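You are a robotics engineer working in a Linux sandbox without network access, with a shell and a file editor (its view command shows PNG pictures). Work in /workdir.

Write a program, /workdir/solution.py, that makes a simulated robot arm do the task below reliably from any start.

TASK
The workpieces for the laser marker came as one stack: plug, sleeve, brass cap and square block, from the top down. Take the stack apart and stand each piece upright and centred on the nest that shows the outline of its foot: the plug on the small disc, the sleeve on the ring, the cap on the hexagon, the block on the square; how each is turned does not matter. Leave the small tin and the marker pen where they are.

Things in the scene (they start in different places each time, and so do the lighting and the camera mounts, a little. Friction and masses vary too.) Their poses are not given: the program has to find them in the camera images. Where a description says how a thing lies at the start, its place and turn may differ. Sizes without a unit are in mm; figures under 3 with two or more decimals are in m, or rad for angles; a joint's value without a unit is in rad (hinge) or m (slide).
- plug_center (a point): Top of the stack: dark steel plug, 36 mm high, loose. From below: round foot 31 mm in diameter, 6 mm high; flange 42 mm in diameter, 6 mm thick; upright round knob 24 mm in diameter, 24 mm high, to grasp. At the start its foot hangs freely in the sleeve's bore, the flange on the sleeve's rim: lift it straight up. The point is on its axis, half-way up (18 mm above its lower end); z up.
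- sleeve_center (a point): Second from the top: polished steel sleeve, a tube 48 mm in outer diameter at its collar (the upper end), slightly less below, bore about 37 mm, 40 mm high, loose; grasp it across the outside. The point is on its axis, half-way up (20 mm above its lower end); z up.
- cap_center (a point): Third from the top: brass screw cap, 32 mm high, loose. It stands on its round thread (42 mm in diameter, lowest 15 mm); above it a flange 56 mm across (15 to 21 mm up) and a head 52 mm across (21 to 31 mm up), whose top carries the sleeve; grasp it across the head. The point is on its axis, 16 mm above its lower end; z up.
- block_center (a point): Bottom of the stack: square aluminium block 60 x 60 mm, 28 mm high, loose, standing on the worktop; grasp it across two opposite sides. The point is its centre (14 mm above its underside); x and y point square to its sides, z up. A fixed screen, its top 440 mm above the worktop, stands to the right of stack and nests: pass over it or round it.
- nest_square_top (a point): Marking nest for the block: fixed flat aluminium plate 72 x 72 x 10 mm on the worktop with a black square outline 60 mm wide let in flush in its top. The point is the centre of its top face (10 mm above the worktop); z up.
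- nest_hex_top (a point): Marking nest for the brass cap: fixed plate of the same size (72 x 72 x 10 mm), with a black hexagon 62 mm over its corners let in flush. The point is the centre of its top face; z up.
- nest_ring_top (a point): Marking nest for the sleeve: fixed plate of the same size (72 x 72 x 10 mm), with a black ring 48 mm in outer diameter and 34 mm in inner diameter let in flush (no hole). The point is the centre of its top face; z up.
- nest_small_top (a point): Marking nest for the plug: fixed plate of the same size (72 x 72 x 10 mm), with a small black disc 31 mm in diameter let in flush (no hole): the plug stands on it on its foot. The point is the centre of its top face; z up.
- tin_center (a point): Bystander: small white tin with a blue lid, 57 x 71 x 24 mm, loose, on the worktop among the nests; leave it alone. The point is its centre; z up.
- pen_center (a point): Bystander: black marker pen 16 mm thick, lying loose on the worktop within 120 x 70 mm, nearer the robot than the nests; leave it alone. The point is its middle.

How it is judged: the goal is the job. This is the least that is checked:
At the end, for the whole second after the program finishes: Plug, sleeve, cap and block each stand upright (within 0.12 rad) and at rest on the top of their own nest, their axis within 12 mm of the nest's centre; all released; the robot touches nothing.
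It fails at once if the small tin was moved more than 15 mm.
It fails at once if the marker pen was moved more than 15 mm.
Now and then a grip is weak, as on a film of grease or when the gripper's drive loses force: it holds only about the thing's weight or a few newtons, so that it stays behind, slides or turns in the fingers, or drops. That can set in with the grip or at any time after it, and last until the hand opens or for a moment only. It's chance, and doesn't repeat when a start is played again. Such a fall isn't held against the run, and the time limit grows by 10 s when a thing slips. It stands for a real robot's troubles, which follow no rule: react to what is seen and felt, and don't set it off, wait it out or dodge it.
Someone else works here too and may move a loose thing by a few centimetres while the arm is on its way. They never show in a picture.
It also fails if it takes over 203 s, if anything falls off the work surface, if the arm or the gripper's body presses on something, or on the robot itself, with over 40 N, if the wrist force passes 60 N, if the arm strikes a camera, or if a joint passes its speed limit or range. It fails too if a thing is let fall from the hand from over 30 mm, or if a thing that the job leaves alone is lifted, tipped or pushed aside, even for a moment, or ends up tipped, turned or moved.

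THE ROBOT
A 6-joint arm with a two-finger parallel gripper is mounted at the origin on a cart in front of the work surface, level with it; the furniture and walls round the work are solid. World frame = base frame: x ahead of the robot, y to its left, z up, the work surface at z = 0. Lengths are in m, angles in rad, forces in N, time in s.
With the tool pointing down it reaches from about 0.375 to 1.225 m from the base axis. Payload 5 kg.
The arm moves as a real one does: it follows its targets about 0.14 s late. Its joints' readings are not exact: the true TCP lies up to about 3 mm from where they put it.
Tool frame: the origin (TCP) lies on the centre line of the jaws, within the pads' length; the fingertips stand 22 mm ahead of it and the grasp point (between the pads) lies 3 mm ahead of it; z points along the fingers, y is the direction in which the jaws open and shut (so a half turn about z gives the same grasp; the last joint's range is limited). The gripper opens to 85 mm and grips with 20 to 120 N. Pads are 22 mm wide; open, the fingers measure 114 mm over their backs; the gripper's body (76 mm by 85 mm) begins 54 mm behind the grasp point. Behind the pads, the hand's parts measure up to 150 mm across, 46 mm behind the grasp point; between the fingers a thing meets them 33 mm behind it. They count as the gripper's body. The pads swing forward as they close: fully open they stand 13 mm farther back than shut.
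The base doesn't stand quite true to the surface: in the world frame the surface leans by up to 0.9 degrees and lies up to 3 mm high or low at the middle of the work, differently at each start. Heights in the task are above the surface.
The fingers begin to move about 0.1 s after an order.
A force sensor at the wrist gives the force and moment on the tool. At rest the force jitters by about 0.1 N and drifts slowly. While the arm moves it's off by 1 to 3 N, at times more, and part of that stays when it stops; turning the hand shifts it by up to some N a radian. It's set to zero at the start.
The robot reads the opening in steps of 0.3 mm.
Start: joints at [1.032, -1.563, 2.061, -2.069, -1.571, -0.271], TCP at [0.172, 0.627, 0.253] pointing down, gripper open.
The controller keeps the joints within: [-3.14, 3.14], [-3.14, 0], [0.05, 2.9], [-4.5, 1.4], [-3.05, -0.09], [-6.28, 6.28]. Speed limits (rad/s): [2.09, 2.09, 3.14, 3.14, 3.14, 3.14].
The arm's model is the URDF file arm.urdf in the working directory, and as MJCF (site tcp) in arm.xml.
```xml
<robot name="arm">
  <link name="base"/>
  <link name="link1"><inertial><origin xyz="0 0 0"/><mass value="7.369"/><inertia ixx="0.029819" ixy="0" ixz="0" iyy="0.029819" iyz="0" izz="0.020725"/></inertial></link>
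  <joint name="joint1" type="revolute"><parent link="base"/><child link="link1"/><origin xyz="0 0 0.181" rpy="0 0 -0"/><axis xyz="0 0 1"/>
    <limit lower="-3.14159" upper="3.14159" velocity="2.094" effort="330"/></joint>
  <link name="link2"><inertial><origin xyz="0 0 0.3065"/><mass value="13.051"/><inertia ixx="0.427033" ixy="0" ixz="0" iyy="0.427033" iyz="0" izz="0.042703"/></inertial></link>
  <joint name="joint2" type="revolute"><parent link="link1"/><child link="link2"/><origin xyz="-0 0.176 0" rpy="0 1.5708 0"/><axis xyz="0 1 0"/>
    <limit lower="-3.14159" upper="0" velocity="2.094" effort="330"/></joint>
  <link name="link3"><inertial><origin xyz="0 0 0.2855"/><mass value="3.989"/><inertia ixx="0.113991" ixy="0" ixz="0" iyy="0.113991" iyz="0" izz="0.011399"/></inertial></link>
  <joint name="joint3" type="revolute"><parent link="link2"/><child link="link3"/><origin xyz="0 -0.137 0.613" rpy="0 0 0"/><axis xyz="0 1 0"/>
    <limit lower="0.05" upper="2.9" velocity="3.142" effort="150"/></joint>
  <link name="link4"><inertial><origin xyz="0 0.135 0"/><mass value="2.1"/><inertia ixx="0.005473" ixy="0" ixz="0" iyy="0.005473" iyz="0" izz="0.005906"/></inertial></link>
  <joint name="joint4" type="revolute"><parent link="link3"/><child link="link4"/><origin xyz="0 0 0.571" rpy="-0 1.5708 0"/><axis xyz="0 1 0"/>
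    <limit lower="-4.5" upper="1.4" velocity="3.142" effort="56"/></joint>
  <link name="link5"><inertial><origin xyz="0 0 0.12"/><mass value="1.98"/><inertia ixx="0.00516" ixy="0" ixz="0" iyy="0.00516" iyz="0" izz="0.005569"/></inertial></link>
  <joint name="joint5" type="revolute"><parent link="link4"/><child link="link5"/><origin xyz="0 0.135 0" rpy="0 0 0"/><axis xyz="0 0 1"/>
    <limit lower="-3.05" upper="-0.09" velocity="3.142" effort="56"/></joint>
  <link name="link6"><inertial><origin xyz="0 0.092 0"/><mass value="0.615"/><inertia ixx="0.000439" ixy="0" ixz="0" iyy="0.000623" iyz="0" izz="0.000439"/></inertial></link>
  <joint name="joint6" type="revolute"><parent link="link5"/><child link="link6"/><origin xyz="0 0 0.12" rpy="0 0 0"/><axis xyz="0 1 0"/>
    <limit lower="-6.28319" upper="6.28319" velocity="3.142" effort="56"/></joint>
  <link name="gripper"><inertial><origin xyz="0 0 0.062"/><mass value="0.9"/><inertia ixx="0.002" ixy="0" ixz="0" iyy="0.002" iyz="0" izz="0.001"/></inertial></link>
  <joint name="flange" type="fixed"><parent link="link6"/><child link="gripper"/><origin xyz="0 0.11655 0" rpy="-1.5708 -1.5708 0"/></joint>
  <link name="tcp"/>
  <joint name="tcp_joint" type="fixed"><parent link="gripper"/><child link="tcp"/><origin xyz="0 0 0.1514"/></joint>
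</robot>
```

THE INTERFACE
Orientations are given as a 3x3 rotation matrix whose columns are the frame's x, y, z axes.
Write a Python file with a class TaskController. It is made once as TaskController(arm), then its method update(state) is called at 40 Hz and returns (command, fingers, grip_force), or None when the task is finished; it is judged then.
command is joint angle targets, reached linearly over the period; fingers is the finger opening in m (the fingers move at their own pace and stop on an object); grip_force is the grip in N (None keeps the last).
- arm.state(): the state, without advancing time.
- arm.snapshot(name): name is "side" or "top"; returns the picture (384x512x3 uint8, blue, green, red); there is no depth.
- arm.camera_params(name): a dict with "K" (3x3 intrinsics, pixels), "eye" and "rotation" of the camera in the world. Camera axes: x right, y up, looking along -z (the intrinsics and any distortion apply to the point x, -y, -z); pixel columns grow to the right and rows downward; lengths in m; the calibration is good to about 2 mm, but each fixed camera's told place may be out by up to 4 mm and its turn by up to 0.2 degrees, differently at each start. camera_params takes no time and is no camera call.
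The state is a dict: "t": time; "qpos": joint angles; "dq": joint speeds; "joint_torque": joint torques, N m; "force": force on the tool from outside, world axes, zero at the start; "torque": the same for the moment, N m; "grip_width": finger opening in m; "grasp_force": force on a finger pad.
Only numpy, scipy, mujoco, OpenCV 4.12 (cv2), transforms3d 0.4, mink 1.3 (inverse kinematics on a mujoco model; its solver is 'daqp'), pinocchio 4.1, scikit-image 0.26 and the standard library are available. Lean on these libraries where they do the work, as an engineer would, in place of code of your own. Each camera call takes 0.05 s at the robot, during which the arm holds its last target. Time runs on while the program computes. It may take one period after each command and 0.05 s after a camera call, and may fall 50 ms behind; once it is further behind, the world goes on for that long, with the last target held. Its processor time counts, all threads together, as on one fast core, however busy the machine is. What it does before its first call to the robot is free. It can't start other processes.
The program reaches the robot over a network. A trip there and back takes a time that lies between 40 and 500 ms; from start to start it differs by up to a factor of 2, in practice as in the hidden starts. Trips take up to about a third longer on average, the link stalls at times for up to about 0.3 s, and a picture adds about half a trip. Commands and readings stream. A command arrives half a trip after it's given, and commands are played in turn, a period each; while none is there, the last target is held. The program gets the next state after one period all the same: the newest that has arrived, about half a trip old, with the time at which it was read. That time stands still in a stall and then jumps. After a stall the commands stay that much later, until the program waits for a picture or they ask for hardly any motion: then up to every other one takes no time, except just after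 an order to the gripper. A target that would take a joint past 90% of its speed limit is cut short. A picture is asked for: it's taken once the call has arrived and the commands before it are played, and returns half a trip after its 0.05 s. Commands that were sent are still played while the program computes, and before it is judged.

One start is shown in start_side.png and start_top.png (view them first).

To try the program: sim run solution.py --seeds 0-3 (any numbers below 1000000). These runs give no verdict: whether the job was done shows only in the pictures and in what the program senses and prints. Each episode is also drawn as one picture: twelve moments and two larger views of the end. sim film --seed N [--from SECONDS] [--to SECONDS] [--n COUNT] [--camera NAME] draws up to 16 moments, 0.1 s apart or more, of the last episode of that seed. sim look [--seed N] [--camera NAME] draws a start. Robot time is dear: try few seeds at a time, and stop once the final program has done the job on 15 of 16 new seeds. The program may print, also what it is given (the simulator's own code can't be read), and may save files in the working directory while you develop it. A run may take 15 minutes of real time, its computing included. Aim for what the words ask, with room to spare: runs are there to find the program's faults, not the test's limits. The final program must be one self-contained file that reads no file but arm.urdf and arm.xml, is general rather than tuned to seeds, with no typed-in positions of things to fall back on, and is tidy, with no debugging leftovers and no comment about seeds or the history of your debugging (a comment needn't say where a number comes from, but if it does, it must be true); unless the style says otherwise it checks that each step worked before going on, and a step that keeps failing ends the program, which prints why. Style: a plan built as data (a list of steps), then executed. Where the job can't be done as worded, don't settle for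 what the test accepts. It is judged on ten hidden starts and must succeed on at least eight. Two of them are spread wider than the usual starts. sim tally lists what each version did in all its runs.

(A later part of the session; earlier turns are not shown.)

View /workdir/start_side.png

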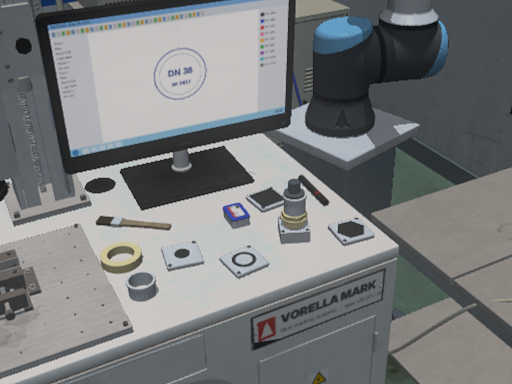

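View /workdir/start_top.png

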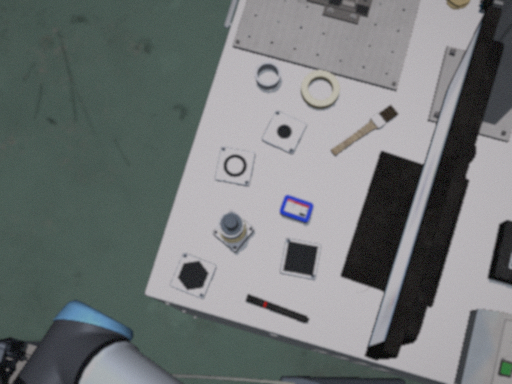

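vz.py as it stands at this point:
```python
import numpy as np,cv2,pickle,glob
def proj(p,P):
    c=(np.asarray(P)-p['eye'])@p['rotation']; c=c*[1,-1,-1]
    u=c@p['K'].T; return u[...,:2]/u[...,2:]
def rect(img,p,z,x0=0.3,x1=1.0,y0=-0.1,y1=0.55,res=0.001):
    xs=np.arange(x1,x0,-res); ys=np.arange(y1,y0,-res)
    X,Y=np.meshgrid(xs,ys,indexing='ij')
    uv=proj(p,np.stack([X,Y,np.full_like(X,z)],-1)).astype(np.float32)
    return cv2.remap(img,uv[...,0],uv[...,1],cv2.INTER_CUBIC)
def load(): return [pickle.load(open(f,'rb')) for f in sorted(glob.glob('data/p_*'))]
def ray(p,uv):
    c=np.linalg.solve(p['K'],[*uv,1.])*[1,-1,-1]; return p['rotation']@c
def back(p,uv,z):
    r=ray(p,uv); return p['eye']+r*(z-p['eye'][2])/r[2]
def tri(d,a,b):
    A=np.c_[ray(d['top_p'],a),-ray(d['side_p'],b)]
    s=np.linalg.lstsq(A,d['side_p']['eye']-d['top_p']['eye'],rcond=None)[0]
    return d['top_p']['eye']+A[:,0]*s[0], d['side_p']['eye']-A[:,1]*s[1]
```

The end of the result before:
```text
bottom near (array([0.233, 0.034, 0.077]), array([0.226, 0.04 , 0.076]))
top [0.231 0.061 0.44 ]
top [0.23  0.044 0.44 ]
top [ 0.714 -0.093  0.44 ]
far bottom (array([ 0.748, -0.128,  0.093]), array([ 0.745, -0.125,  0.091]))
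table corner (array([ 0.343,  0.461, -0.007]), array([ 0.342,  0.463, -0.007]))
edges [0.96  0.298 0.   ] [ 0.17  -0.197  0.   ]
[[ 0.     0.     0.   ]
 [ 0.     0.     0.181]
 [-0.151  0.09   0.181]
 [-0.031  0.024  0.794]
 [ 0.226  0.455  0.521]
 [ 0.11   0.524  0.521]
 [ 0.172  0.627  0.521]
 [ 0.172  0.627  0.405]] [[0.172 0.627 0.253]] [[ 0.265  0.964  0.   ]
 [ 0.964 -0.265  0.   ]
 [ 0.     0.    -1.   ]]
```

```bash
cd /workdir; mkdir -p src; cat > src/a.py <<'E'
"""Take the stack apart and stand each piece on the nest that shows its foot.

Both cameras are used to fit edge models of the nests and pieces.  A MuJoCo model of
the scene tells what each camera can see and which arm poses are free.  The job is the
list PLAN; each step checks its result and is tried again a few times if it fails.
Lengths are in m, angles in rad, forces in N.
"""
import itertools
import os
from dataclasses import dataclass

import cv2
import mink
import mujoco
import numpy as np
from scipy.optimize import least_squares, minimize
from scipy.spatial.transform import Rotation

MM = 0.001
PERIOD = 0.025
UP = np.array([0.0, 0.0, 1.0])
GEOM = mujoco.mjtGeom


# ---------------------------------------------------------------- the job

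@dataclass(frozen=True)
class Piece:
    nest: str
    colour: str
    tiers: tuple         # (radius or half side, bottom, top), from the foot upwards
    seat: float          # height at which the next piece of the stack has its foot
    grip_width: float
    grip_height: float   # where the tool's centre line crosses the axis
    grip_floor: float    # the pads stay above this height
    grip_force: float
    lying: tuple         # axis tilt and height of the middle when it lies on its side

    @property
    def height(self):
        return self.tiers[-1][2]

    @property
    def radius(self):
        return max(tier[0] for tier in self.tiers)


PIECES = {  # in the order of the stack, from the bottom up
    "block": Piece("square", "grey", ((0.030, 0, 0.028),),
                   0.028, 0.060, 0.020, 0.009, 30, ()),
    "cap": Piece("hexagon", "brass", ((0.021, 0, 0.015), (0.028, 0.015, 0.021), (0.026, 0.021, 0.031)),
                 0.031, 0.052, 0.027, 0.022, 40, ((1.14, 0.0256), (1.77, 0.0285))),
    "sleeve": Piece("ring", "grey", ((0.0225, 0, 0.036), (0.024, 0.036, 0.040)),
                    0.034, 0.048, 0.032, 0.021, 30, ((1.53, 0.0233),)),
    "plug": Piece("disc", "dark", ((0.0155, 0, 0.006), (0.021, 0.006, 0.012), (0.012, 0.012, 0.036)),
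                  0.036, 0.024, 0.028, 0.017, 30, ((1.93, 0.0176),)),
}
SLEEVE_BORE = 0.0185
BLOCK_HOLES = (0.0235, 0.003)   # offset along both sides, radius
OUTLINES = {  # corners, radius over the corners, inner radius
    "square": (4, 0.030 * np.sqrt(2), 0), "hexagon": (6, 0.031, 0),
    "ring": (48, 0.024, 0.017), "disc": (48, 0.0155, 0),
}
NEST_HALF, NEST_HEIGHT = 0.036, 0.010
SCREEN_HEIGHT = 0.44
CLUTTER_HEIGHT = 0.025
REACH = (0.33, 1.0)             # things are looked for this far from the base axis


class StepFailed(Exception):
    """A step did not have the result it should have."""


# ---------------------------------------------------------------- geometry

@dataclass(frozen=True)
class Pose:
    p: np.ndarray
    R: np.ndarray

    def __matmul__(self, other):
        return Pose(self.p + self.R @ other.p, self.R @ other.R)

    def inverse(self):
        return Pose(-self.R.T @ self.p, self.R.T)

    def apply(self, points):
        return np.asarray(points) @ self.R.T + self.p

    def shifted(self, offset):
        return Pose(self.p + offset, self.R)

    def towards(self, other, share):
        turn = Rotation.from_matrix(other.R @ self.R.T).as_rotvec()
        return Pose(self.p + share * (other.p - self.p), rotation(share * turn) @ self.R)

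    @property
    def tilt(self):
        return float(np.arccos(np.clip(self.R[2, 2], -1, 1)))

    @property
    def quat(self):
        return Rotation.from_matrix(self.R).as_quat(scalar_first=True)


def rotation(vector):
    return cv2.Rodrigues(np.asarray(vector, float))[0]


def yaw(angle):
    return rotation(angle * UP)


def grid(reach, step):
    """Horizontal offsets that fill a disc."""
    ticks = np.arange(-round(reach / step), round(reach / step) + 1) * step
    offsets = np.array([(x, y, 0) for x in ticks for y in ticks])
    return offsets[np.linalg.norm(offsets, axis=1) <= reach + 1e-9]


def polygon(corners, radius, z, centre=(0, 0)):
    angles = (np.arange(corners) + 0.5) * 2 * np.pi / corners
    return np.c_[centre[0] + radius * np.cos(angles), centre[1] + radius * np.sin(angles), np.full(corners, z)]


def along(starts, ends, step=3 * MM):
    """Points and tangents spread evenly over straight lines of the same length."""
    length = np.linalg.norm(ends[0] - starts[0])
    count = max(1, round(length / step))
    shares = (np.arange(count)[:, None, None] + 0.5) / count
    return ((starts + shares * (ends - starts)).reshape(-1, 3),
            np.tile((ends - starts) / length, (count, 1)))


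def loop(corners):
    return along(corners, np.roll(corners, -1, axis=0))


def circle(radius, z, centre=(0, 0)):
    return loop(polygon(max(8, round(2 * np.pi * radius / (3 * MM))), radius, z, centre))


def model_of(name, eye):
    """Edge points, their tangents and points of known colour, in the thing's own frame."""
    if name in OUTLINES:
        corners, radius, inner = OUTLINES[name]
        edges = [loop(polygon(corners, radius, 0))] + ([circle(inner, 0)] if inner else [])
        skin = polygon(24, (radius + inner) / 2, 0)
    elif name == "block":
        half, _, top = PIECES[name].tiers[0]
        low, high = (polygon(4, half * np.sqrt(2), z) for z in (0, top))
        holes = polygon(4, BLOCK_HOLES[0] * np.sqrt(2), top)
        edges = [loop(low), loop(high), along(low, high)] + [circle(BLOCK_HOLES[1], top, h) for h in holes]
        skin = np.vstack([polygon(16, 0.024, top), loop((low + high) / 2)[0][::4]])
    else:
        piece = PIECES[name]
        edges, skin = [], []
        for radius, bottom, top in piece.tiers:
            spread = np.arccos(min(1, radius / max(np.hypot(*eye[:2]), 1e-6)))
            angles = np.arctan2(eye[1], eye[0]) + np.array([-spread, spread])
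            flanks = np.c_[radius * np.cos(angles), radius * np.sin(angles), np.zeros(2)]
            edges += [circle(radius, bottom), circle(radius, top), along(flanks + bottom * UP, flanks + top * UP)]
            skin.append(polygon(20, radius, (bottom + top) / 2))
            if name != "sleeve":
                skin += [polygon(12, 0.75 * radius, z) for z in (bottom, top)]
        if name == "sleeve":
            edges += [circle(SLEEVE_BORE, z) for z in (0, piece.height)]
        skin = np.vstack(skin)
    return np.vstack([e[0] for e in edges]), np.vstack([e[1] for e in edges]), skin


# ---------------------------------------------------------------- the robot's shape

ARM_XML = os.path.join(os.path.dirname(os.path.abspath(__file__)), "arm.xml")
LINKS = {  # capsules round the links: body, from, to, radius
    "shoulder": ("link1", (0, 0, -0.15), (0, 0, 0.03), 0.095),
    "shoulder_drive": ("link2", (0, -0.13, 0), (0, 0.03, 0), 0.08),
    "upper_arm": ("link2", (0, 0, 0), (0, 0, 0.613), 0.062),
    "forearm": ("link3", (0, 0, 0), (0, 0, 0.571), 0.046),
    "wrist1": ("link4", (0, -0.03, 0), (0, 0.135, 0), 0.048),
    "wrist2": ("link5", (0, 0, -0.03), (0, 0, 0.12), 0.048),
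    "wrist3": ("link6", (0, -0.02, 0), (0, 0.08, 0), 0.048),
}
TCP_OFFSET = 0.1514
TIP_AHEAD, PAD_HALF, PAD_LENGTH, FINGER_THICKNESS = 0.022, 0.011, 0.038, 0.0145
FULL_OPEN = 0.085


def tip_ahead(width):
    """How far the fingertips stand ahead of the TCP: the pads swing on an arc."""
    arc = lambda w: np.sqrt(0.0575 ** 2 - (w / 2 - 0.0057) ** 2)
    return TIP_AHEAD + arc(width) - arc(0)


def hand_boxes(width):
    """Boxes round the hand in the tool frame: centre and half sizes."""
    tip = tip_ahead(width)
    boxes = {"body": ((0, 0, -0.101), (0.038, 0.0425, 0.050))}
    spread = min(0.075, 0.058 + width / 4)
    boxes["knuckles"] = ((0, 0, -0.056), (0.020, spread, 0.026))
    for side, sign in (("left", 1), ("right", -1)):
        boxes["pad_" + side] = ((0, sign * (width + FINGER_THICKNESS) / 2, tip - PAD_LENGTH / 2),
                                (PAD_HALF, FINGER_THICKNESS / 2, PAD_LENGTH / 2))
        boxes["finger_" + side] = ((0, sign * (width / 2 + 0.014), tip - 0.042), (0.014, 0.014, 0.012))
    return boxes


class Kinematics:
    def __init__(self):
        self.model = mujoco.MjModel.from_xml_path(ARM_XML)
        self.config = mink.Configuration(self.model)
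        self.task = mink.FrameTask("tcp", "site", position_cost=1.0, orientation_cost=0.3, lm_damping=0.05)

    def forward(self, q):
        self.config.update(q)
        site = self.config.data.site("tcp")
        return Pose(site.xpos.copy(), site.xmat.reshape(3, 3).copy())

    def inverse(self, pose, q):
        """Joint angles near q that give the pose, or None."""
        self.config.update(q)
        self.task.set_target(mink.SE3(np.r_[pose.quat, pose.p]))
        for _ in range(25):
            if np.linalg.norm(self.task.compute_error(self.config)) < 2e-5:
                q = self.config.q
                low, high = self.model.jnt_range.T
                return q if np.all((q > low + 0.08) & (q < high - 0.08)) else None
            step = mink.solve_ik(self.config, [self.task], 1.0, "daqp", damping=1e-9, limits=[])
            self.config.integrate_inplace(step / max(1, np.abs(step).max() / 0.6), 1.0)
        return None


# ---------------------------------------------------------------- the scene

class Scene:
    """What is known of the work, with a MuJoCo model for sight lines and distances."""

    def __init__(self):
        self.plane = np.zeros(3)   # the worktop: z = a x + b y + c
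        self.nests = {}            # pose of the top face
        self.pieces = {}           # pose of the centre of the foot
        self.clutter = []          # (pose, half sizes) of the things to leave alone
        self.screen = None         # (pose, half sizes)
        self.rebuild()

    def on_table(self, xy, height=0.0):
        xy = np.asarray(xy)[..., :2]
        return np.concatenate([xy, (xy @ self.plane[:2] + self.plane[2] + height)[..., None]], axis=-1)

    def height_of(self, point):
        return point[2] - self.on_table(point)[2]

    def rebuild(self):
        spec = mujoco.MjSpec.from_file(ARM_XML)
        for name, (body, start, end, radius) in LINKS.items():
            spec.body(body).add_geom(name=name, type=GEOM.mjGEOM_CAPSULE, fromto=[*start, *end], size=[radius, 0, 0])
        for name, (centre, half) in hand_boxes(FULL_OPEN).items():
            spec.body("gripper").add_geom(name=name, type=GEOM.mjGEOM_BOX, pos=centre, size=half)
        for name, piece in PIECES.items():
            body = spec.worldbody.add_body(name=name, mocap=True)
            for radius, bottom, top in piece.tiers:
                half = (top - bottom) / 2
                shape = (dict(type=GEOM.mjGEOM_BOX, size=[radius, radius, half]) if name == "block"
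                         else dict(type=GEOM.mjGEOM_CYLINDER, size=[radius, half, 0]))
                body.add_geom(pos=[0, 0, bottom + half], **shape)
        lean = rotation([self.plane[1], -self.plane[0], 0])
        fixed = {"table": [(Pose(self.on_table([0.9, 0], -0.05), lean), (0.7, 0.9, 0.05))],
                 "nests": [(pose.shifted(-NEST_HEIGHT / 2 * UP), (NEST_HALF, NEST_HALF, NEST_HEIGHT / 2))
                           for pose in self.nests.values()],
                 "clutter": self.clutter, "screen": [self.screen] if self.screen else []}
        for name, boxes in fixed.items():
            body = spec.worldbody.add_body(name=name)
            for pose, half in boxes:
                body.add_geom(type=GEOM.mjGEOM_BOX, pos=pose.p, quat=pose.quat, size=half, group=3)
        self.model = spec.compile()
        self.data = mujoco.MjData(self.model)
        self.geoms = {name: list(np.flatnonzero(self.model.geom_bodyid == self.model.body(name).id))
                      for name in [*PIECES, *fixed]}
        self.geoms.update({name: [self.model.geom(name).id] for name in [*LINKS, *hand_boxes(0)]})

    def arrange(self, q, width, **moved):
        """Pose the model; pieces that have no pose are put out of the way."""
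        self.data.qpos[:] = q
        for name, (centre, half) in hand_boxes(width).items():
            geom = self.geoms[name][0]
            self.model.geom_pos[geom] = np.add(centre, TCP_OFFSET * UP)
            self.model.geom_size[geom] = half
        poses = {**self.pieces, **moved}
        for index, name in enumerate(PIECES):
            pose = poses.get(name) or Pose(-5 * UP, np.eye(3))
            self.data.mocap_pos[index] = pose.p
            mujoco.mju_mat2Quat(self.data.mocap_quat[index], pose.R.ravel())
        mujoco.mj_kinematics(self.model, self.data)

    def visible(self, eye, points):
        """Which points neither the robot nor a piece hides from the eye."""
        groups, hit = np.array([1, 0, 0, 0, 0, 0], np.uint8), np.zeros(1, np.int32)
        rays = points - eye
        shares = np.array([mujoco.mj_ray(self.model, self.data, eye, ray, groups, 1, -1, hit) for ray in rays])
        return (shares < 0) | ((1 - shares) * np.linalg.norm(rays, axis=1) < 1.5 * MM)

    def distance(self, these, those, far):
        """The least distance between two groups of parts, up to far."""
        a, b = ([geom for name in names for geom in self.geoms[name]] for names in (these, those))
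        centres, bounds = self.data.geom_xpos, self.model.geom_rbound
        gaps = np.linalg.norm(centres[a][:, None] - centres[b], axis=2) - bounds[a][:, None] - bounds[b]
        return min((mujoco.mj_geomDistance(self.model, self.data, a[i], b[j], far, None)
                    for i, j in np.argwhere(gaps < far)), default=far)

    def support(self, name, points):
        """Height of what a piece would stand on at each of the points."""
        heights = np.zeros(len(points))
        for nest in self.nests.values():
            heights[np.abs(nest.inverse().apply(points)[:, :2]).max(axis=1) < NEST_HALF] = NEST_HEIGHT
        for other in itertools.takewhile(lambda n: n != name, PIECES):
            pose, piece = self.pieces.get(other), PIECES[other]
            if pose is not None and pose.tilt < 0.1:
                over = np.linalg.norm(points[:, :2] - pose.p[:2], axis=1) < piece.tiers[-1][0]
                heights[over] = np.maximum(heights[over], self.height_of(pose.p) + piece.seat)
        return heights


# ---------------------------------------------------------------- pictures

@dataclass(frozen=True)
class Camera:
    K: np.ndarray
    eye: np.ndarray
    R: np.ndarray

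    def project(self, points):
        pixels = (points - self.eye) @ (self.R * [1, -1, -1] @ self.K.T)
        return pixels[..., :2] / pixels[..., 2:]

    def unproject(self, pixels, z):
        rays = np.c_[pixels, np.ones(len(pixels))] @ np.linalg.inv(self.R * [1, -1, -1] @ self.K.T)
        return self.eye + rays * (z - self.eye[2]) / rays[:, 2:]

    def corrected(self, error):
        return Camera(self.K, self.eye + error[:3], rotation(error[3:]) @ self.R)


class View:
    """A picture with its maps of edge direction and colour."""

    def __init__(self, camera, image):
        self.camera = camera
        self.image = image
        smooth = cv2.GaussianBlur(image.astype(np.float32), (0, 0), 0.6)
        # The worktop is the large bright neutral area in the middle of either picture.
        middle = smooth[130:300, 160:360].reshape(-1, 3)
        brightness = middle.sum(axis=1)
        low, high = np.percentile(brightness, [55, 85])
        self.tone = smooth / np.median(middle[(brightness >= low) & (brightness <= high)], axis=0)
        self.grey = self.tone.mean(axis=2)
        blue, _, red = np.moveaxis(self.tone, 2, 0)
        self.warmth = (red - blue) / (self.grey + 0.1)
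        brass = np.clip((self.warmth - 0.12) / 0.12, 0, 1)
        self.colours = {"brass": brass, "black": np.clip((0.5 - self.grey) / 0.2, 0, 1),
                        "dark": np.clip((0.68 - self.grey) / 0.16, 0, 1) * (1 - brass),
                        "grey": np.clip((self.grey - 0.2) / 0.1, 0, 1) * np.clip((0.3 - abs(self.warmth)) / 0.15, 0, 1)}
        # Edges as a field of doubled angles, evened out for contrast.
        root = np.sqrt(self.tone)
        dx, dy = (cv2.Scharr(root, cv2.CV_32F, *order) / 32 for order in ((1, 0), (0, 1)))
        xx, yy, xy = ((a * b).mean(axis=2) for a, b in ((dx, dx), (dy, dy), (dx, dy)))
        energy = xx + yy
        scale = np.sqrt(energy * (cv2.dilate(energy, np.ones((3, 3))) + 0.02 ** 2)) + 1e-5
        self.edges = np.dstack([xx - yy, 2 * xy]) / scale[..., None]

    def sample(self, layer, points):
        """A map's values at world points given as rows x columns x 3."""
        pixels = self.camera.project(points).astype(np.float32)
        return cv2.remap(layer, pixels, None, cv2.INTER_LINEAR)


class Template:
    """What one camera should see of a thing near the pose it has in the arranged scene."""

    def __init__(self, scene, view, name, pose):
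        self.view = view
        self.colour = view.colours[PIECES[name].colour if name in PIECES else "black"]
        eye = view.camera.eye
        points, tangents, skin = model_of(name, pose.inverse().apply(eye))
        seen = scene.visible(eye, pose.apply(points))
        self.share_seen = seen.mean()
        self.points, self.tangents = points[seen], tangents[seen]
        self.skin = skin[scene.visible(eye, pose.apply(skin))]

    def match(self, pose, offsets):
        """Summed edge and colour agreement with the pose shifted by each offset."""
        edge, colour = np.zeros((2, len(offsets)))
        if len(self.points):
            points, project = pose.apply(self.points), self.view.camera.project
            step = project(points + self.tangents @ pose.R.T * MM) - project(points)
            doubled = 2 * np.arctan2(step[:, 0], -step[:, 1])
            field = self.view.sample(self.view.edges, points + offsets[:, None])
            edge = field[..., 0] @ np.cos(doubled) + field[..., 1] @ np.sin(doubled)
        if len(self.skin):
            colour = self.view.sample(self.colour, pose.apply(self.skin) + offsets[:, None]).sum(axis=1)
        return edge, colour


class Matcher:
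    """Fits the pose of one thing to one or more views."""

    def __init__(self, scene, views, name, pose):
        self.name = name
        self.templates = [Template(scene, view, name, pose) for view in views]
        self.edge_count = max(1, sum(len(t.points) for t in self.templates))
        self.skin_count = max(1, sum(len(t.skin) for t in self.templates))

    def scores(self, pose, offsets=np.zeros((1, 3))):
        """Near 1 where every edge is found and the colour is right."""
        edge, colour = np.sum([t.match(pose, offsets) for t in self.templates], axis=0)
        return edge / self.edge_count - 0.5 * (1 - colour / self.skin_count)

    def search(self, pose, offsets):
        scores = self.scores(pose, offsets)
        return pose.shifted(offsets[scores.argmax()]), scores.max()

    def refine(self, pose, freedoms):
        """Climb to the best pose nearby; freedoms index x, y, z and the turns about them."""
        middle = pose.apply(PIECES[self.name].height / 2 * UP) if self.name in PIECES else pose.p

        def moved(values):
            change = np.zeros(6)
            change[list(freedoms)] = values
            turn = rotation(change[3:] * 0.04)
            return Pose(middle + change[:3] * MM + turn @ (pose.p - middle), turn @ pose.R)

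        count = len(freedoms)
        result = minimize(lambda values: -self.scores(moved(values))[0], np.zeros(count), method="Nelder-Mead",
                          options=dict(initial_simplex=np.vstack([np.zeros(count), 1.5 * np.eye(count)]),
                                       xatol=0.1, fatol=0.002))
        return moved(result.x), -result.fun


# ---------------------------------------------------------------- finding things

SLIDE, SLIDE_AND_TURN, TUMBLE = (0, 1), (0, 1, 5), (0, 1, 2, 3, 4)
MAP_STEP = 2 * MM
FOUND = 0.4   # least score of a thing that is taken as found


def work_map(scene, height):
    """World points of a level map of the ground in front of the robot, and which are in reach."""
    xy = np.stack(np.meshgrid(np.arange(0.2, REACH[1], MAP_STEP), np.arange(-0.3, 0.7, MAP_STEP), indexing="ij"), -1)
    radius = np.linalg.norm(xy, axis=2)
    return scene.on_table(xy, height), (radius > REACH[0]) & (radius < REACH[1])


def find_screen(top):
    """A box round the screen.  Its upper edge is the longest line with the bright display on its left."""
    best = None
    lines = cv2.createLineSegmentDetector().detect(cv2.cvtColor(top.image, cv2.COLOR_BGR2GRAY))[0]
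    for line in lines.reshape(-1, 2, 2):
        near, far = sorted(top.camera.unproject(line, SCREEN_HEIGHT), key=lambda point: point[0])
        length = np.linalg.norm(far - near)
        left = np.cross(UP, far - near) / length
        points = np.linspace(near, far, 20)
        sides = np.median(top.sample(top.grey, np.stack([points + 0.005 * left, points - 0.008 * left])), axis=1)
        if sides[0] > 0.6 and sides[1] < 0.4 and (best is None or length > best[0]):
            best = length, near, left
    if best is None or best[0] < 0.2:
        raise StepFailed("the screen was not found")
    _, near, left = best
    frame = Pose(near, np.c_[np.cross(left, UP), left, UP])
    half = np.array([0.45, 0.05, SCREEN_HEIGHT / 2])
    return Pose(frame.apply([half[0] - 0.03, -half[1], -half[2]]), frame.R), half


def find_nests(scene, top):
    """Rough nest poses, from matching each black outline on its bright plate."""
    points, in_reach = work_map(scene, NEST_HEIGHT)
    black = top.sample(top.colours["black"], points)
    half = round(NEST_HALF / MAP_STEP)
    nests = {}
    for name, (corners, radius, inner) in OUTLINES.items():
        best = (np.inf,)
        for angle in np.arange(0, 2 * np.pi / corners, np.pi / 24):
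            fine = np.zeros((4 * (2 * half + 1),) * 2, np.float32)
            for shade, size in ((1, radius), (0, inner)):
                outline = (polygon(corners, size, 0) @ yaw(angle).T)[:, 1::-1] * 4 / MAP_STEP + (len(fine) - 1) / 2
                cv2.fillConvexPoly(fine, np.round(outline).astype(np.int32), shade if size else 1 - bool(inner))
            shape = cv2.GaussianBlur(cv2.resize(fine, None, fx=0.25, fy=0.25, interpolation=cv2.INTER_AREA), (0, 0), 0.8)
            misfit = cv2.matchTemplate(black, shape, cv2.TM_SQDIFF) / (shape ** 2).sum()
            misfit[~in_reach[half:-half, half:-half]] = np.inf
            row, column = np.unravel_index(misfit.argmin(), misfit.shape)
            if misfit[row, column] < best[0]:
                best = misfit[row, column], Pose(points[row + half, column + half], yaw(angle))
        if best[0] > 0.5:
            raise StepFailed(f"the nest with the {name} was not found")
        nests[name] = best[1]
    return nests


def stack_at(scene, xy, angle=0.0):
    feet = np.cumsum([0] + [piece.seat for piece in PIECES.values()])
    return {name: Pose(scene.on_table(xy, foot), yaw(angle)) for name, foot in zip(PIECES, feet)}


def find_stack(scene, views, q):
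    """Rough poses of the pieces in the whole stack: a dark plug above a brass cap."""
    top, side = views
    points, in_reach = work_map(scene, 0)
    foot = {name: scene.height_of(pose.p) for name, pose in stack_at(scene, np.zeros(2)).items()}
    plug = top.sample(cv2.blur(top.colours["dark"], (9, 9)), points + (foot["plug"] + 0.012) * UP)
    cap = side.sample(cv2.blur(side.colours["brass"], (17, 17)), points + (foot["cap"] + 0.005) * UP)
    places = points[in_reach & (plug > 0.5) & (cap > 0.25)][:20000]
    if not len(places):
        raise StepFailed("the stack was not found")
    for _ in range(2):
        poses = stack_at(scene, places[0])
        scene.arrange(q, FULL_OPEN, **poses)
        scores = sum(Matcher(scene, views, name, poses[name]).scores(poses[name], places - places[0])
                     for name in PIECES if name != "block")
        places = places[np.argsort(-scores)[:500]]
    return stack_at(scene, places[0])


def sight_nests(scene, views, q):
    """For each nest and each camera that sees it well, the pixel of its centre."""
    scene.arrange(q, FULL_OPEN)
    sightings = []
    for name, pose in scene.nests.items():
        for index, view in enumerate(views):
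            matcher = Matcher(scene, [view], name, pose)
            found, score = matcher.refine(matcher.search(pose, grid(0.02 if index else 0.004, 2 * MM))[0],
                                          SLIDE_AND_TURN if OUTLINES[name][0] < 8 else SLIDE)
            if index == 0 or (matcher.templates[0].share_seen > 0.6 and score > FOUND):
                sightings.append((name, index, view.camera.project(found.p)))
    return sightings


def adjust(scene, told, sightings, touches):
    """Make cameras, nests and worktop agree with all that was seen and touched; gives the cameras."""
    names = list(scene.nests)
    middle = np.mean([pose.p[:2] for pose in scene.nests.values()], axis=0)
    spread = np.r_[np.tile([2 * MM] * 3 + [0.0017] * 3, 2), 0.008, 0.008, 2.5 * MM]

    def unpack(values):
        errors = values[:15] * spread
        scene.plane = np.r_[errors[12:14], errors[14] - errors[12:14] @ middle]
        cameras = [camera.corrected(errors[6 * i:6 * i + 6]) for i, camera in enumerate(told)]
        return cameras, dict(zip(names, scene.on_table(values[15:].reshape(-1, 2), NEST_HEIGHT)))

    def residuals(values):
        cameras, centres = unpack(values)
        return np.concatenate([values[:15], [(scene.height_of(p) - NEST_HEIGHT) / (0.3 * MM) for p in touches],
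                               *[(cameras[i].project(centres[n]) - pixel) / 0.25 for n, i, pixel in sightings]])

    start = np.r_[np.zeros(15), np.ravel([pose.p[:2] for pose in scene.nests.values()])]
    cameras, centres = unpack(least_squares(residuals, start, x_scale="jac").x)
    scene.nests = {name: Pose(centres[name], pose.R) for name, pose in scene.nests.items()}
    return cameras


def track(scene, views, q, name):
    """Fit a piece standing as it was last known to, but perhaps pushed aside."""
    pose = scene.pieces[name]
    scene.arrange(q, FULL_OPEN)
    turns = np.arange(-3, 3) * np.pi / 12 if name == "block" else [0]
    guesses = []
    for angle in turns:
        turned = Pose(pose.p, yaw(angle) @ pose.R)
        scene.arrange(q, FULL_OPEN, **{name: turned})
        matcher = Matcher(scene, views, name, turned)
        guess, _ = matcher.search(turned, grid(0.06, 2.5 * MM))
        guesses.append(matcher.refine(guess, SLIDE_AND_TURN if name == "block" else SLIDE))
    return max(guesses, key=lambda guess: guess[1])


def find_clutter(scene, top):
    """Boxes round the coloured or black things on the worktop that are no nest or piece."""
    points, _ = work_map(scene, CLUTTER_HEIGHT - 5 * MM)
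    blue = top.sample(top.warmth, points) < -0.45
    other = (top.sample(top.warmth, points) > 0.2) | (top.sample(top.grey, points) < 0.3)
    known = np.zeros(top.grey.shape, np.uint8)
    hulls = [pose.apply(polygon(16, 0.048, 0)) for pose in scene.nests.values()]
    for name, pose in scene.pieces.items():
        radius = PIECES[name].radius * (np.sqrt(2) if name == "block" else 1) + 5 * MM
        hulls.append(pose.apply(np.vstack([polygon(16, radius, z) for z in (0, PIECES[name].height)])))
    for hull in hulls:
        cv2.fillConvexPoly(known, cv2.convexHull(top.camera.project(hull).round().astype(np.int32)), 1)
    other &= top.sample(known, points) == 0
    boxes = []
    for mask in (blue, other):
        mask = cv2.morphologyEx(mask.astype(np.uint8), cv2.MORPH_CLOSE, np.ones((5, 5)))
        count, labels, stats, _ = cv2.connectedComponentsWithStats(mask)
        for label in range(1, count):
            if 60 < stats[label, cv2.CC_STAT_AREA] < 2500:
                centre, size, angle = cv2.minAreaRect((points[labels == label][:, :2] / MM).astype(np.float32))
                boxes.append((Pose(scene.on_table(np.multiply(centre, MM), CLUTTER_HEIGHT / 2), yaw(np.radians(angle))),
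                              np.r_[np.multiply(size, MM / 2) + 2 * MM, CLUTTER_HEIGHT / 2]))
    return boxes
E
cp src/a.py solution.py
cat > t1.py <<'E'
from solution import *
import vz,time
np.set_printoptions(precision=4,suppress=True)
def draw(scene,views,q,S=5,centre=None,extra=True,size=(110,110)):
    out=[]
    for v in views:
        im=cv2.resize(v.image,None,fx=S,fy=S,interpolation=cv2.INTER_CUBIC)
        scene.arrange(q,FULL_OPEN)
        for n,p in {**scene.nests,**scene.pieces}.items():
            t=Template(scene,v,n,p)
            for u in v.camera.project(p.apply(t.points)): cv2.circle(im,tuple(((u+.5)*S-.5).round().astype(int)),1,(0,0,255),-1)
        for p,h in scene.clutter+[scene.screen]:
            c=p.apply(np.array([[1,1,1],[1,-1,1],[-1,-1,1],[-1,1,1]])*h)
            cv2.polylines(im,[((v.camera.project(c)+.5)*S).astype(np.int32)],True,(0,255,0))
        if centre is not None:
            u=(v.camera.project(centre)*S).astype(int); im=cv2.getRectSubPix(im,(size[0]*S,size[1]*S),tuple(map(float,u)))
        out.append(im)
    return out
if __name__=='__main__':
  R=[];B=[]
  for d in vz.load():
    t0=time.process_time()
    told=[Camera(d[n+'_p']['K'],d[n+'_p']['eye'],d[n+'_p']['rotation']) for n in('top','side')]
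    views=[View(c,d[n][0]) for c,n in zip(told,('top','side'))]
    q=d['state']['qpos']; sc=Scene()
    sc.screen=find_screen(views[0]); sc.nests=find_nests(sc,views[0])
    sc.pieces=find_stack(sc,views,q)
    s=sight_nests(sc,views,q); cams=adjust(sc,told,s,[])
    print(len(s),np.array([cams[i].project(sc.nests[n].p)-px for n,i,px in s]).std(),sc.plane,sc.screen[0].apply([-.42,.05,.22]),sc.screen[0].R[:,0])
    for v,c in zip(views,cams): v.camera=c
    sc.pieces=find_stack(sc,views,q)
    for n in PIECES:
        p,score=track(sc,views,q,n); sc.pieces[n]=p; print('  ',n,p.p,round(score,2))
    sc.clutter=find_clutter(sc,views[0]); sc.rebuild()
    print('  time',time.process_time()-t0)
    R.append(np.vstack(draw(sc,views,q,6,sc.pieces['sleeve'].p,size=(56,90))))
    B.append(draw(sc,views,q,2)[0][:,250:950])
  cv2.imwrite('a.png',np.hstack(R));cv2.imwrite('b.png',np.vstack([np.hstack(B[:3]),np.hstack(B[3:6])]))
E
OMP_NUM_THREADS=1 python t1.py; python -c "import mujoco;print(mujoco.__version__)"
```

```text
3.10.0
Traceback (most recent call last):
  File "/workdir/t1.py", line 26, in <module>
    sc.screen=find_screen(views[0]); sc.nests=find_nests(sc,views[0])
                                              ~~~~~~~~~~^^^^^^^^^^^^^
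  File "/workdir/solution.py", line 492, in find_nests
    raise StepFailed(f"the nest with the {name} was not found")
solution.StepFailed: the nest with the ring was not found
```

```bash
cd /workdir; wc -l solution.py; python -c "
from solution import *
import vz
R=[]
for d in vz.load():
    v=View(Camera(*d['top_p'].values()),d['top'][0])
    R.append(np.hstack([v.grey,v.colours['black'],np.linalg.norm(v.edges,axis=2)]).reshape(384,3,512)[40:340,:,140:400].transpose(1,0,2).reshape(-1,260))
    print(np.percentile(v.grey[60:320,160:340],[1,3,5]))
cv2.imwrite('a.png',np.hstack(R)*230)
"
```

View /workdir/a.png

```text
595 solution.py
[0.19519953 0.22500681 0.43099562]
[0.20305138 0.24104175 0.44184902]
[0.16394795 0.23669068 0.3964758 ]
[0.20011532 0.3338951  0.46309497]
[0.18668485 0.31354917 0.44412318]
[0.17929234 0.25935092 0.41903786]
[ WARN:0@1.099] global loadsave.cpp:1063 imwrite_ Unsupported depth image for selected encoder is fallbacked to CV_8U.
```

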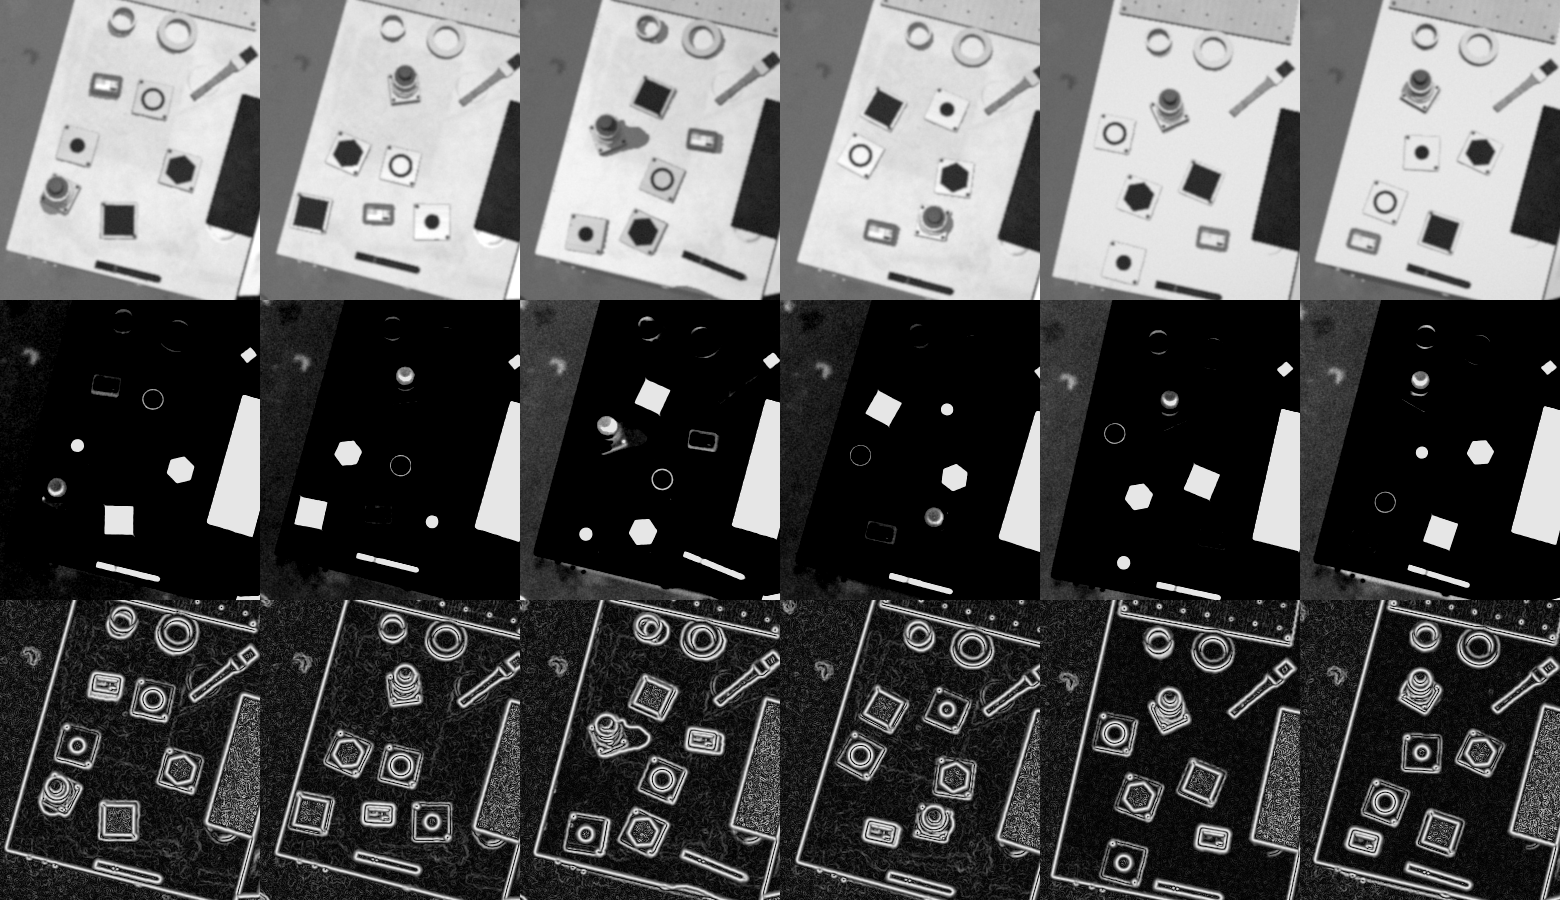

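```bash
cd /workdir; python - <<'E'
s=open('src/a.py').read()
a=s.index('def find_nests'); b=s.index('def stack_at')
s=s[:a]+'''def find_nests(scene, top):
    """Rough nest poses, from correlating each black outline on its bright plate."""
    points, in_reach = work_map(scene, NEST_HEIGHT)
    black = top.sample(top.colours["black"], points)
    half = round(NEST_HALF / MAP_STEP)
    nests = {}
    for name, (corners, radius, inner) in OUTLINES.items():
        guesses = []
        for angle in np.arange(0, 2 * np.pi / corners, np.pi / 24):
            fine = np.zeros((4 * (2 * half + 1),) * 2, np.float32)
            for shade, size in [(1, radius)] + [(0, inner)] * bool(inner):
                outline = (polygon(corners, size, 0) @ yaw(angle).T)[:, 1::-1] * 4 / MAP_STEP + (len(fine) - 1) / 2
                cv2.fillConvexPoly(fine, np.round(outline).astype(np.int32), shade)
            shape = cv2.GaussianBlur(fine, (0, 0), 4)[2::4, 2::4]
            likeness = cv2.matchTemplate(black, shape, cv2.TM_CCOEFF_NORMED)
            ink = cv2.matchTemplate(black, shape, cv2.TM_CCOEFF) / (shape.size * shape.var())
            likeness[(ink < 0.5) | ~in_reach[half:-half, half:-half]] = 0
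            row, column = np.unravel_index(likeness.argmax(), likeness.shape)
            guesses.append((likeness[row, column], Pose(points[row + half, column + half], yaw(angle))))
        score, nests[name] = max(guesses, key=lambda guess: guess[0])
        print("DBG", name, score)
        if score < 0.7:
            raise StepFailed(f"the nest with the {name} was not found")
    if any(np.linalg.norm(a.p - b.p) < 2 * NEST_HALF for a, b in itertools.combinations(nests.values(), 2)):
        raise StepFailed("the nests could not be told apart")
    return nests


'''+s[b:]
s=s.replace('np.clip((0.5 - self.grey) / 0.2, 0, 1)','np.clip((0.75 - self.grey) / 0.5, 0, 1)')
open('src/a.py','w').write(s)
E
cp src/a.py solution.py;OMP_NUM_THREADS=1 python t1.py
```

View /workdir/a.png

View /workdir/b.png

```text
DBG square 0.94259965
DBG hexagon 0.9657613
DBG ring 0.8954479
DBG disc 0.95762295
8 0.06693810385773614 [-0.0107 -0.0016  0.0061] [0.2613 0.07   0.44  ] [ 0.9519 -0.3066  0.    ]
   block [0.4491 0.3612 0.0008] 0.4
   cap [0.4511 0.362  0.0288] 0.23
   sleeve [0.4479 0.3616 0.0598] 0.52
   plug [0.4511 0.3609 0.0938] 0.48
  time 2.388416399
DBG square 0.92917836
DBG hexagon 0.96487653
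DBG ring 0.89648646
DBG disc 0.9307169
8 0.2171292681396131 [ 0.0006  0.0031 -0.0019] [0.2539 0.0617 0.44  ] [ 0.9509 -0.3095  0.    ]
   block [ 0.672   0.2103 -0.0008] 0.4
   cap [0.6718 0.209  0.0272] 0.3
   sleeve [0.6714 0.2094 0.0582] 0.42
   plug [0.6723 0.2114 0.0922] 0.44
  time 1.8164757260000006
DBG square 0.96875656
DBG hexagon 0.969767
DBG ring 0.9375985
DBG disc 0.9371071
7 0.11323069621289784 [ 0.0024  0.0056 -0.0046] [0.26   0.0618 0.44  ] [ 0.951  -0.3092  0.    ]
   block [ 0.5767  0.3177 -0.0015] 0.47
   cap [0.5791 0.3177 0.0265] 0.27
   sleeve [0.577  0.3128 0.0575] 0.42
   plug [0.5782 0.3154 0.0915] 0.52
  time 1.719292297
DBG square 0.9574374
DBG hexagon 0.9527362
DBG ring 0.666607
Traceback (most recent call last):
  File "/workdir/t1.py", line 26, in <module>
    sc.screen=find_screen(views[0]); sc.nests=find_nests(sc,views[0])
                                              ~~~~~~~~~~^^^^^^^^^^^^^
  File "/workdir/solution.py", line 494, in find_nests
    raise StepFailed(f"the nest with the {name} was not found")
solution.StepFailed: the nest with the ring was not found
```

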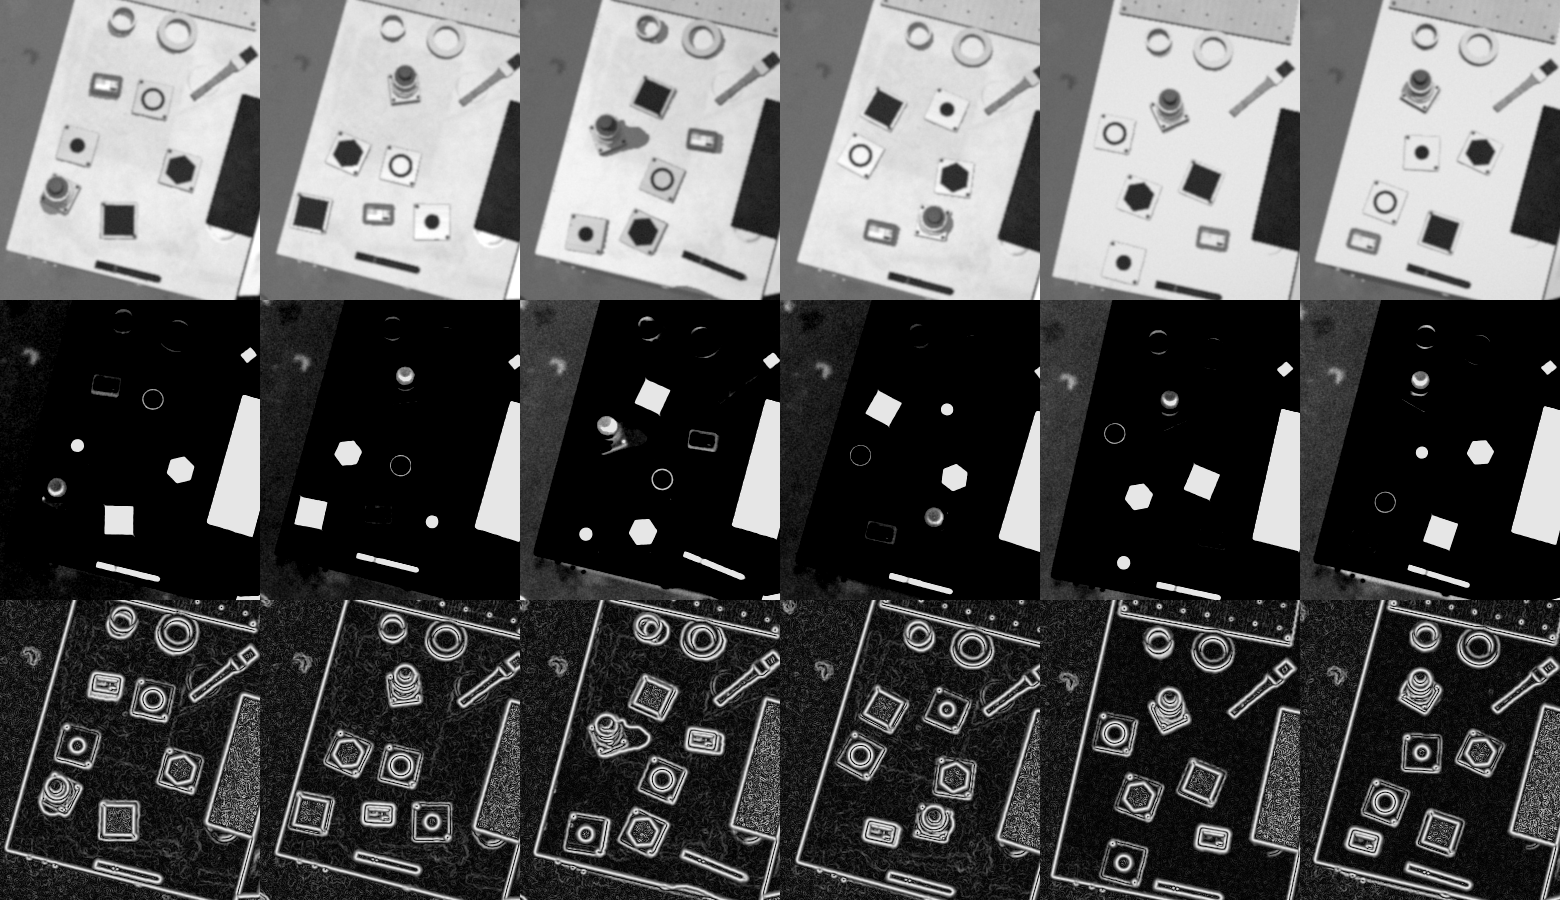

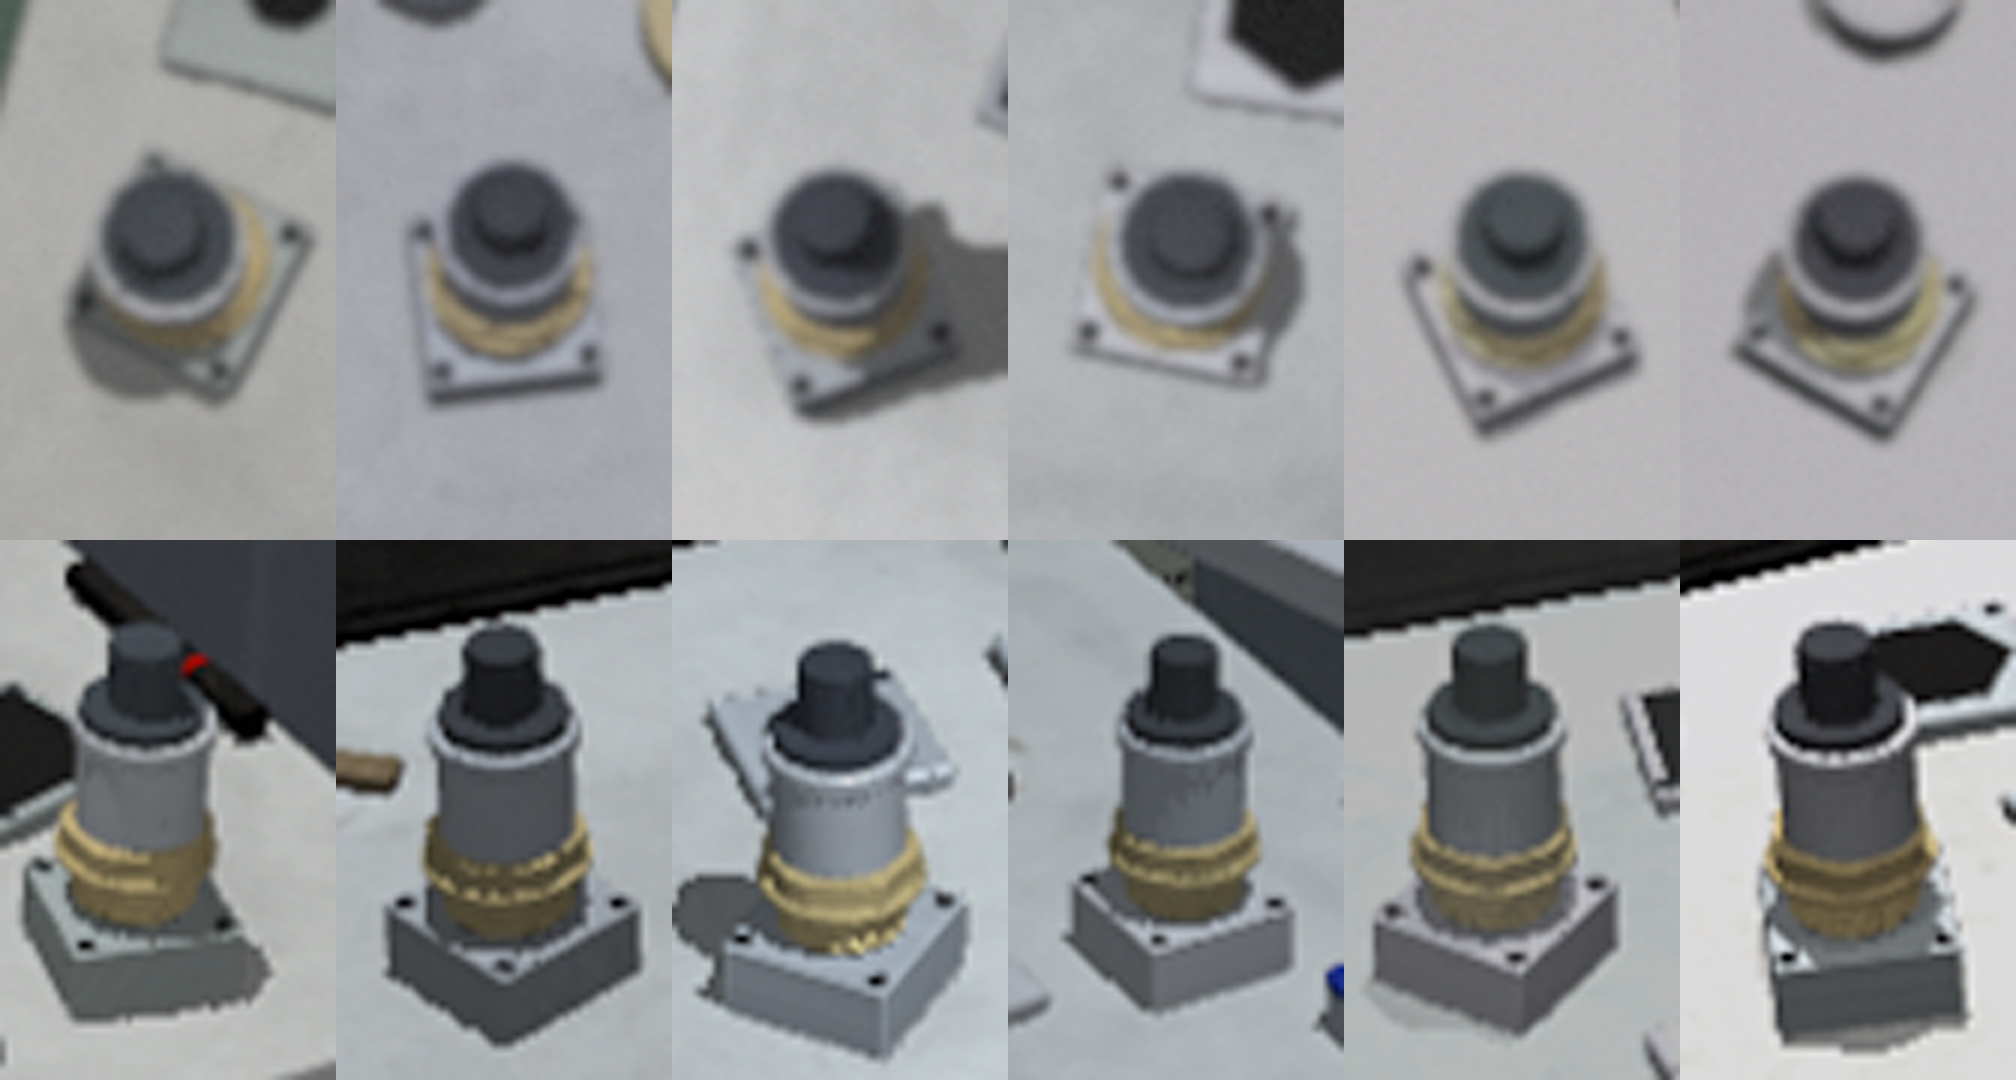

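```bash
cd /workdir; sed -i 's/black = top.sample(top.colours\["black"\], points)/black = 1 - top.sample(top.grey, points)/; s/(ink < 0.5)/(ink < 0.3)/; s/print("DBG", name, score)/print("DBG", name, score, ink[row, column])/' src/a.py
cp src/a.py solution.py;OMP_NUM_THREADS=1 python t1.py
```

```text
DBG square 0.9543863 0.6667227
DBG hexagon 0.9740672 0.67151064
DBG ring 0.9014955 0.50202423
DBG disc 0.96314204 0.64328986
8 0.06693854309842519 [-0.0107 -0.0016  0.0061] [0.2613 0.07   0.44  ] [ 0.9519 -0.3066  0.    ]
   block [0.4491 0.3612 0.0008] 0.4
   cap [0.4511 0.362  0.0288] 0.23
   sleeve [0.4479 0.3616 0.0598] 0.52
   plug [0.4511 0.3609 0.0938] 0.48
  time 1.947700138
DBG square 0.9475395 0.70805234
DBG hexagon 0.97932154 0.71372294
DBG ring 0.9042945 0.5726042
DBG disc 0.9247217 0.71905583
8 0.062256840304338035 [ 0.0086 -0.0001 -0.0044] [0.2539 0.0617 0.44  ] [ 0.9509 -0.3095  0.    ]
   block [0.6693 0.207  0.0013] 0.47
   cap [0.6711 0.207  0.0293] 0.28
   sleeve [0.6676 0.2027 0.0603] 0.43
   plug [0.6684 0.2062 0.0943] 0.5
  time 1.5620324339999998
DBG square 0.9605928 0.57897997
DBG hexagon 0.96469146 0.6856538
DBG ring 0.9190812 0.52242017
DBG disc 0.92395467 0.6420308
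7 0.11323069621289784 [ 0.0024  0.0056 -0.0046] [0.26   0.0618 0.44  ] [ 0.951  -0.3092  0.    ]
   block [ 0.5767  0.3177 -0.0015] 0.47
   cap [0.5791 0.3177 0.0265] 0.27
   sleeve [0.577  0.3128 0.0575] 0.42
   plug [0.5782 0.3154 0.0915] 0.52
  time 1.7212633030000006
DBG square 0.9739306 0.5978123
DBG hexagon 0.96730113 0.70576227
DBG ring 0.9105193 0.5677489
DBG disc 0.95554 0.68958896
8 0.061487739057611096 [-0.0011  0.0103 -0.0013] [0.2605 0.0627 0.44  ] [ 0.9506 -0.3104  0.    ]
   block [0.4165 0.2055 0.0004] 0.37
   cap [0.4182 0.2071 0.0284] 0.34
   sleeve [0.4165 0.2043 0.0594] 0.51
   plug [0.4189 0.2063 0.0934] 0.49
  time 1.6063823690000003
DBG square 0.97201645 0.64905316
DBG hexagon 0.9782814 0.73677796
DBG ring 0.93586427 0.56775963
DBG disc 0.97195995 0.6977774
8 0.05160746208425614 [-0.0096  0.0012  0.0042] [0.2575 0.0684 0.44  ] [ 0.9506 -0.3104  0.    ]
   block [ 0.648   0.2168 -0.0018] 0.5
   cap [0.6479 0.2133 0.0262] 0.29
   sleeve [0.6479 0.2159 0.0572] 0.53
   plug [0.6501 0.2169 0.0912] 0.53
  time 1.597792923
DBG square 0.9691972 0.68879646
DBG hexagon 0.97923833 0.74331576
DBG ring 0.9649753 0.56726664
DBG disc 0.94033515 0.67535895
8 0.11288218008436515 [-0.0036  0.0132 -0.0017] [0.2563 0.0618 0.44  ] [ 0.9509 -0.3094  0.    ]
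   block [ 0.6767  0.2455 -0.0009] 0.52
   cap [0.676  0.2449 0.0271] 0.22
   sleeve [0.6756 0.2447 0.0581] 0.49
   plug [0.677  0.2451 0.0921] 0.49
  time 1.5770425360000004
```

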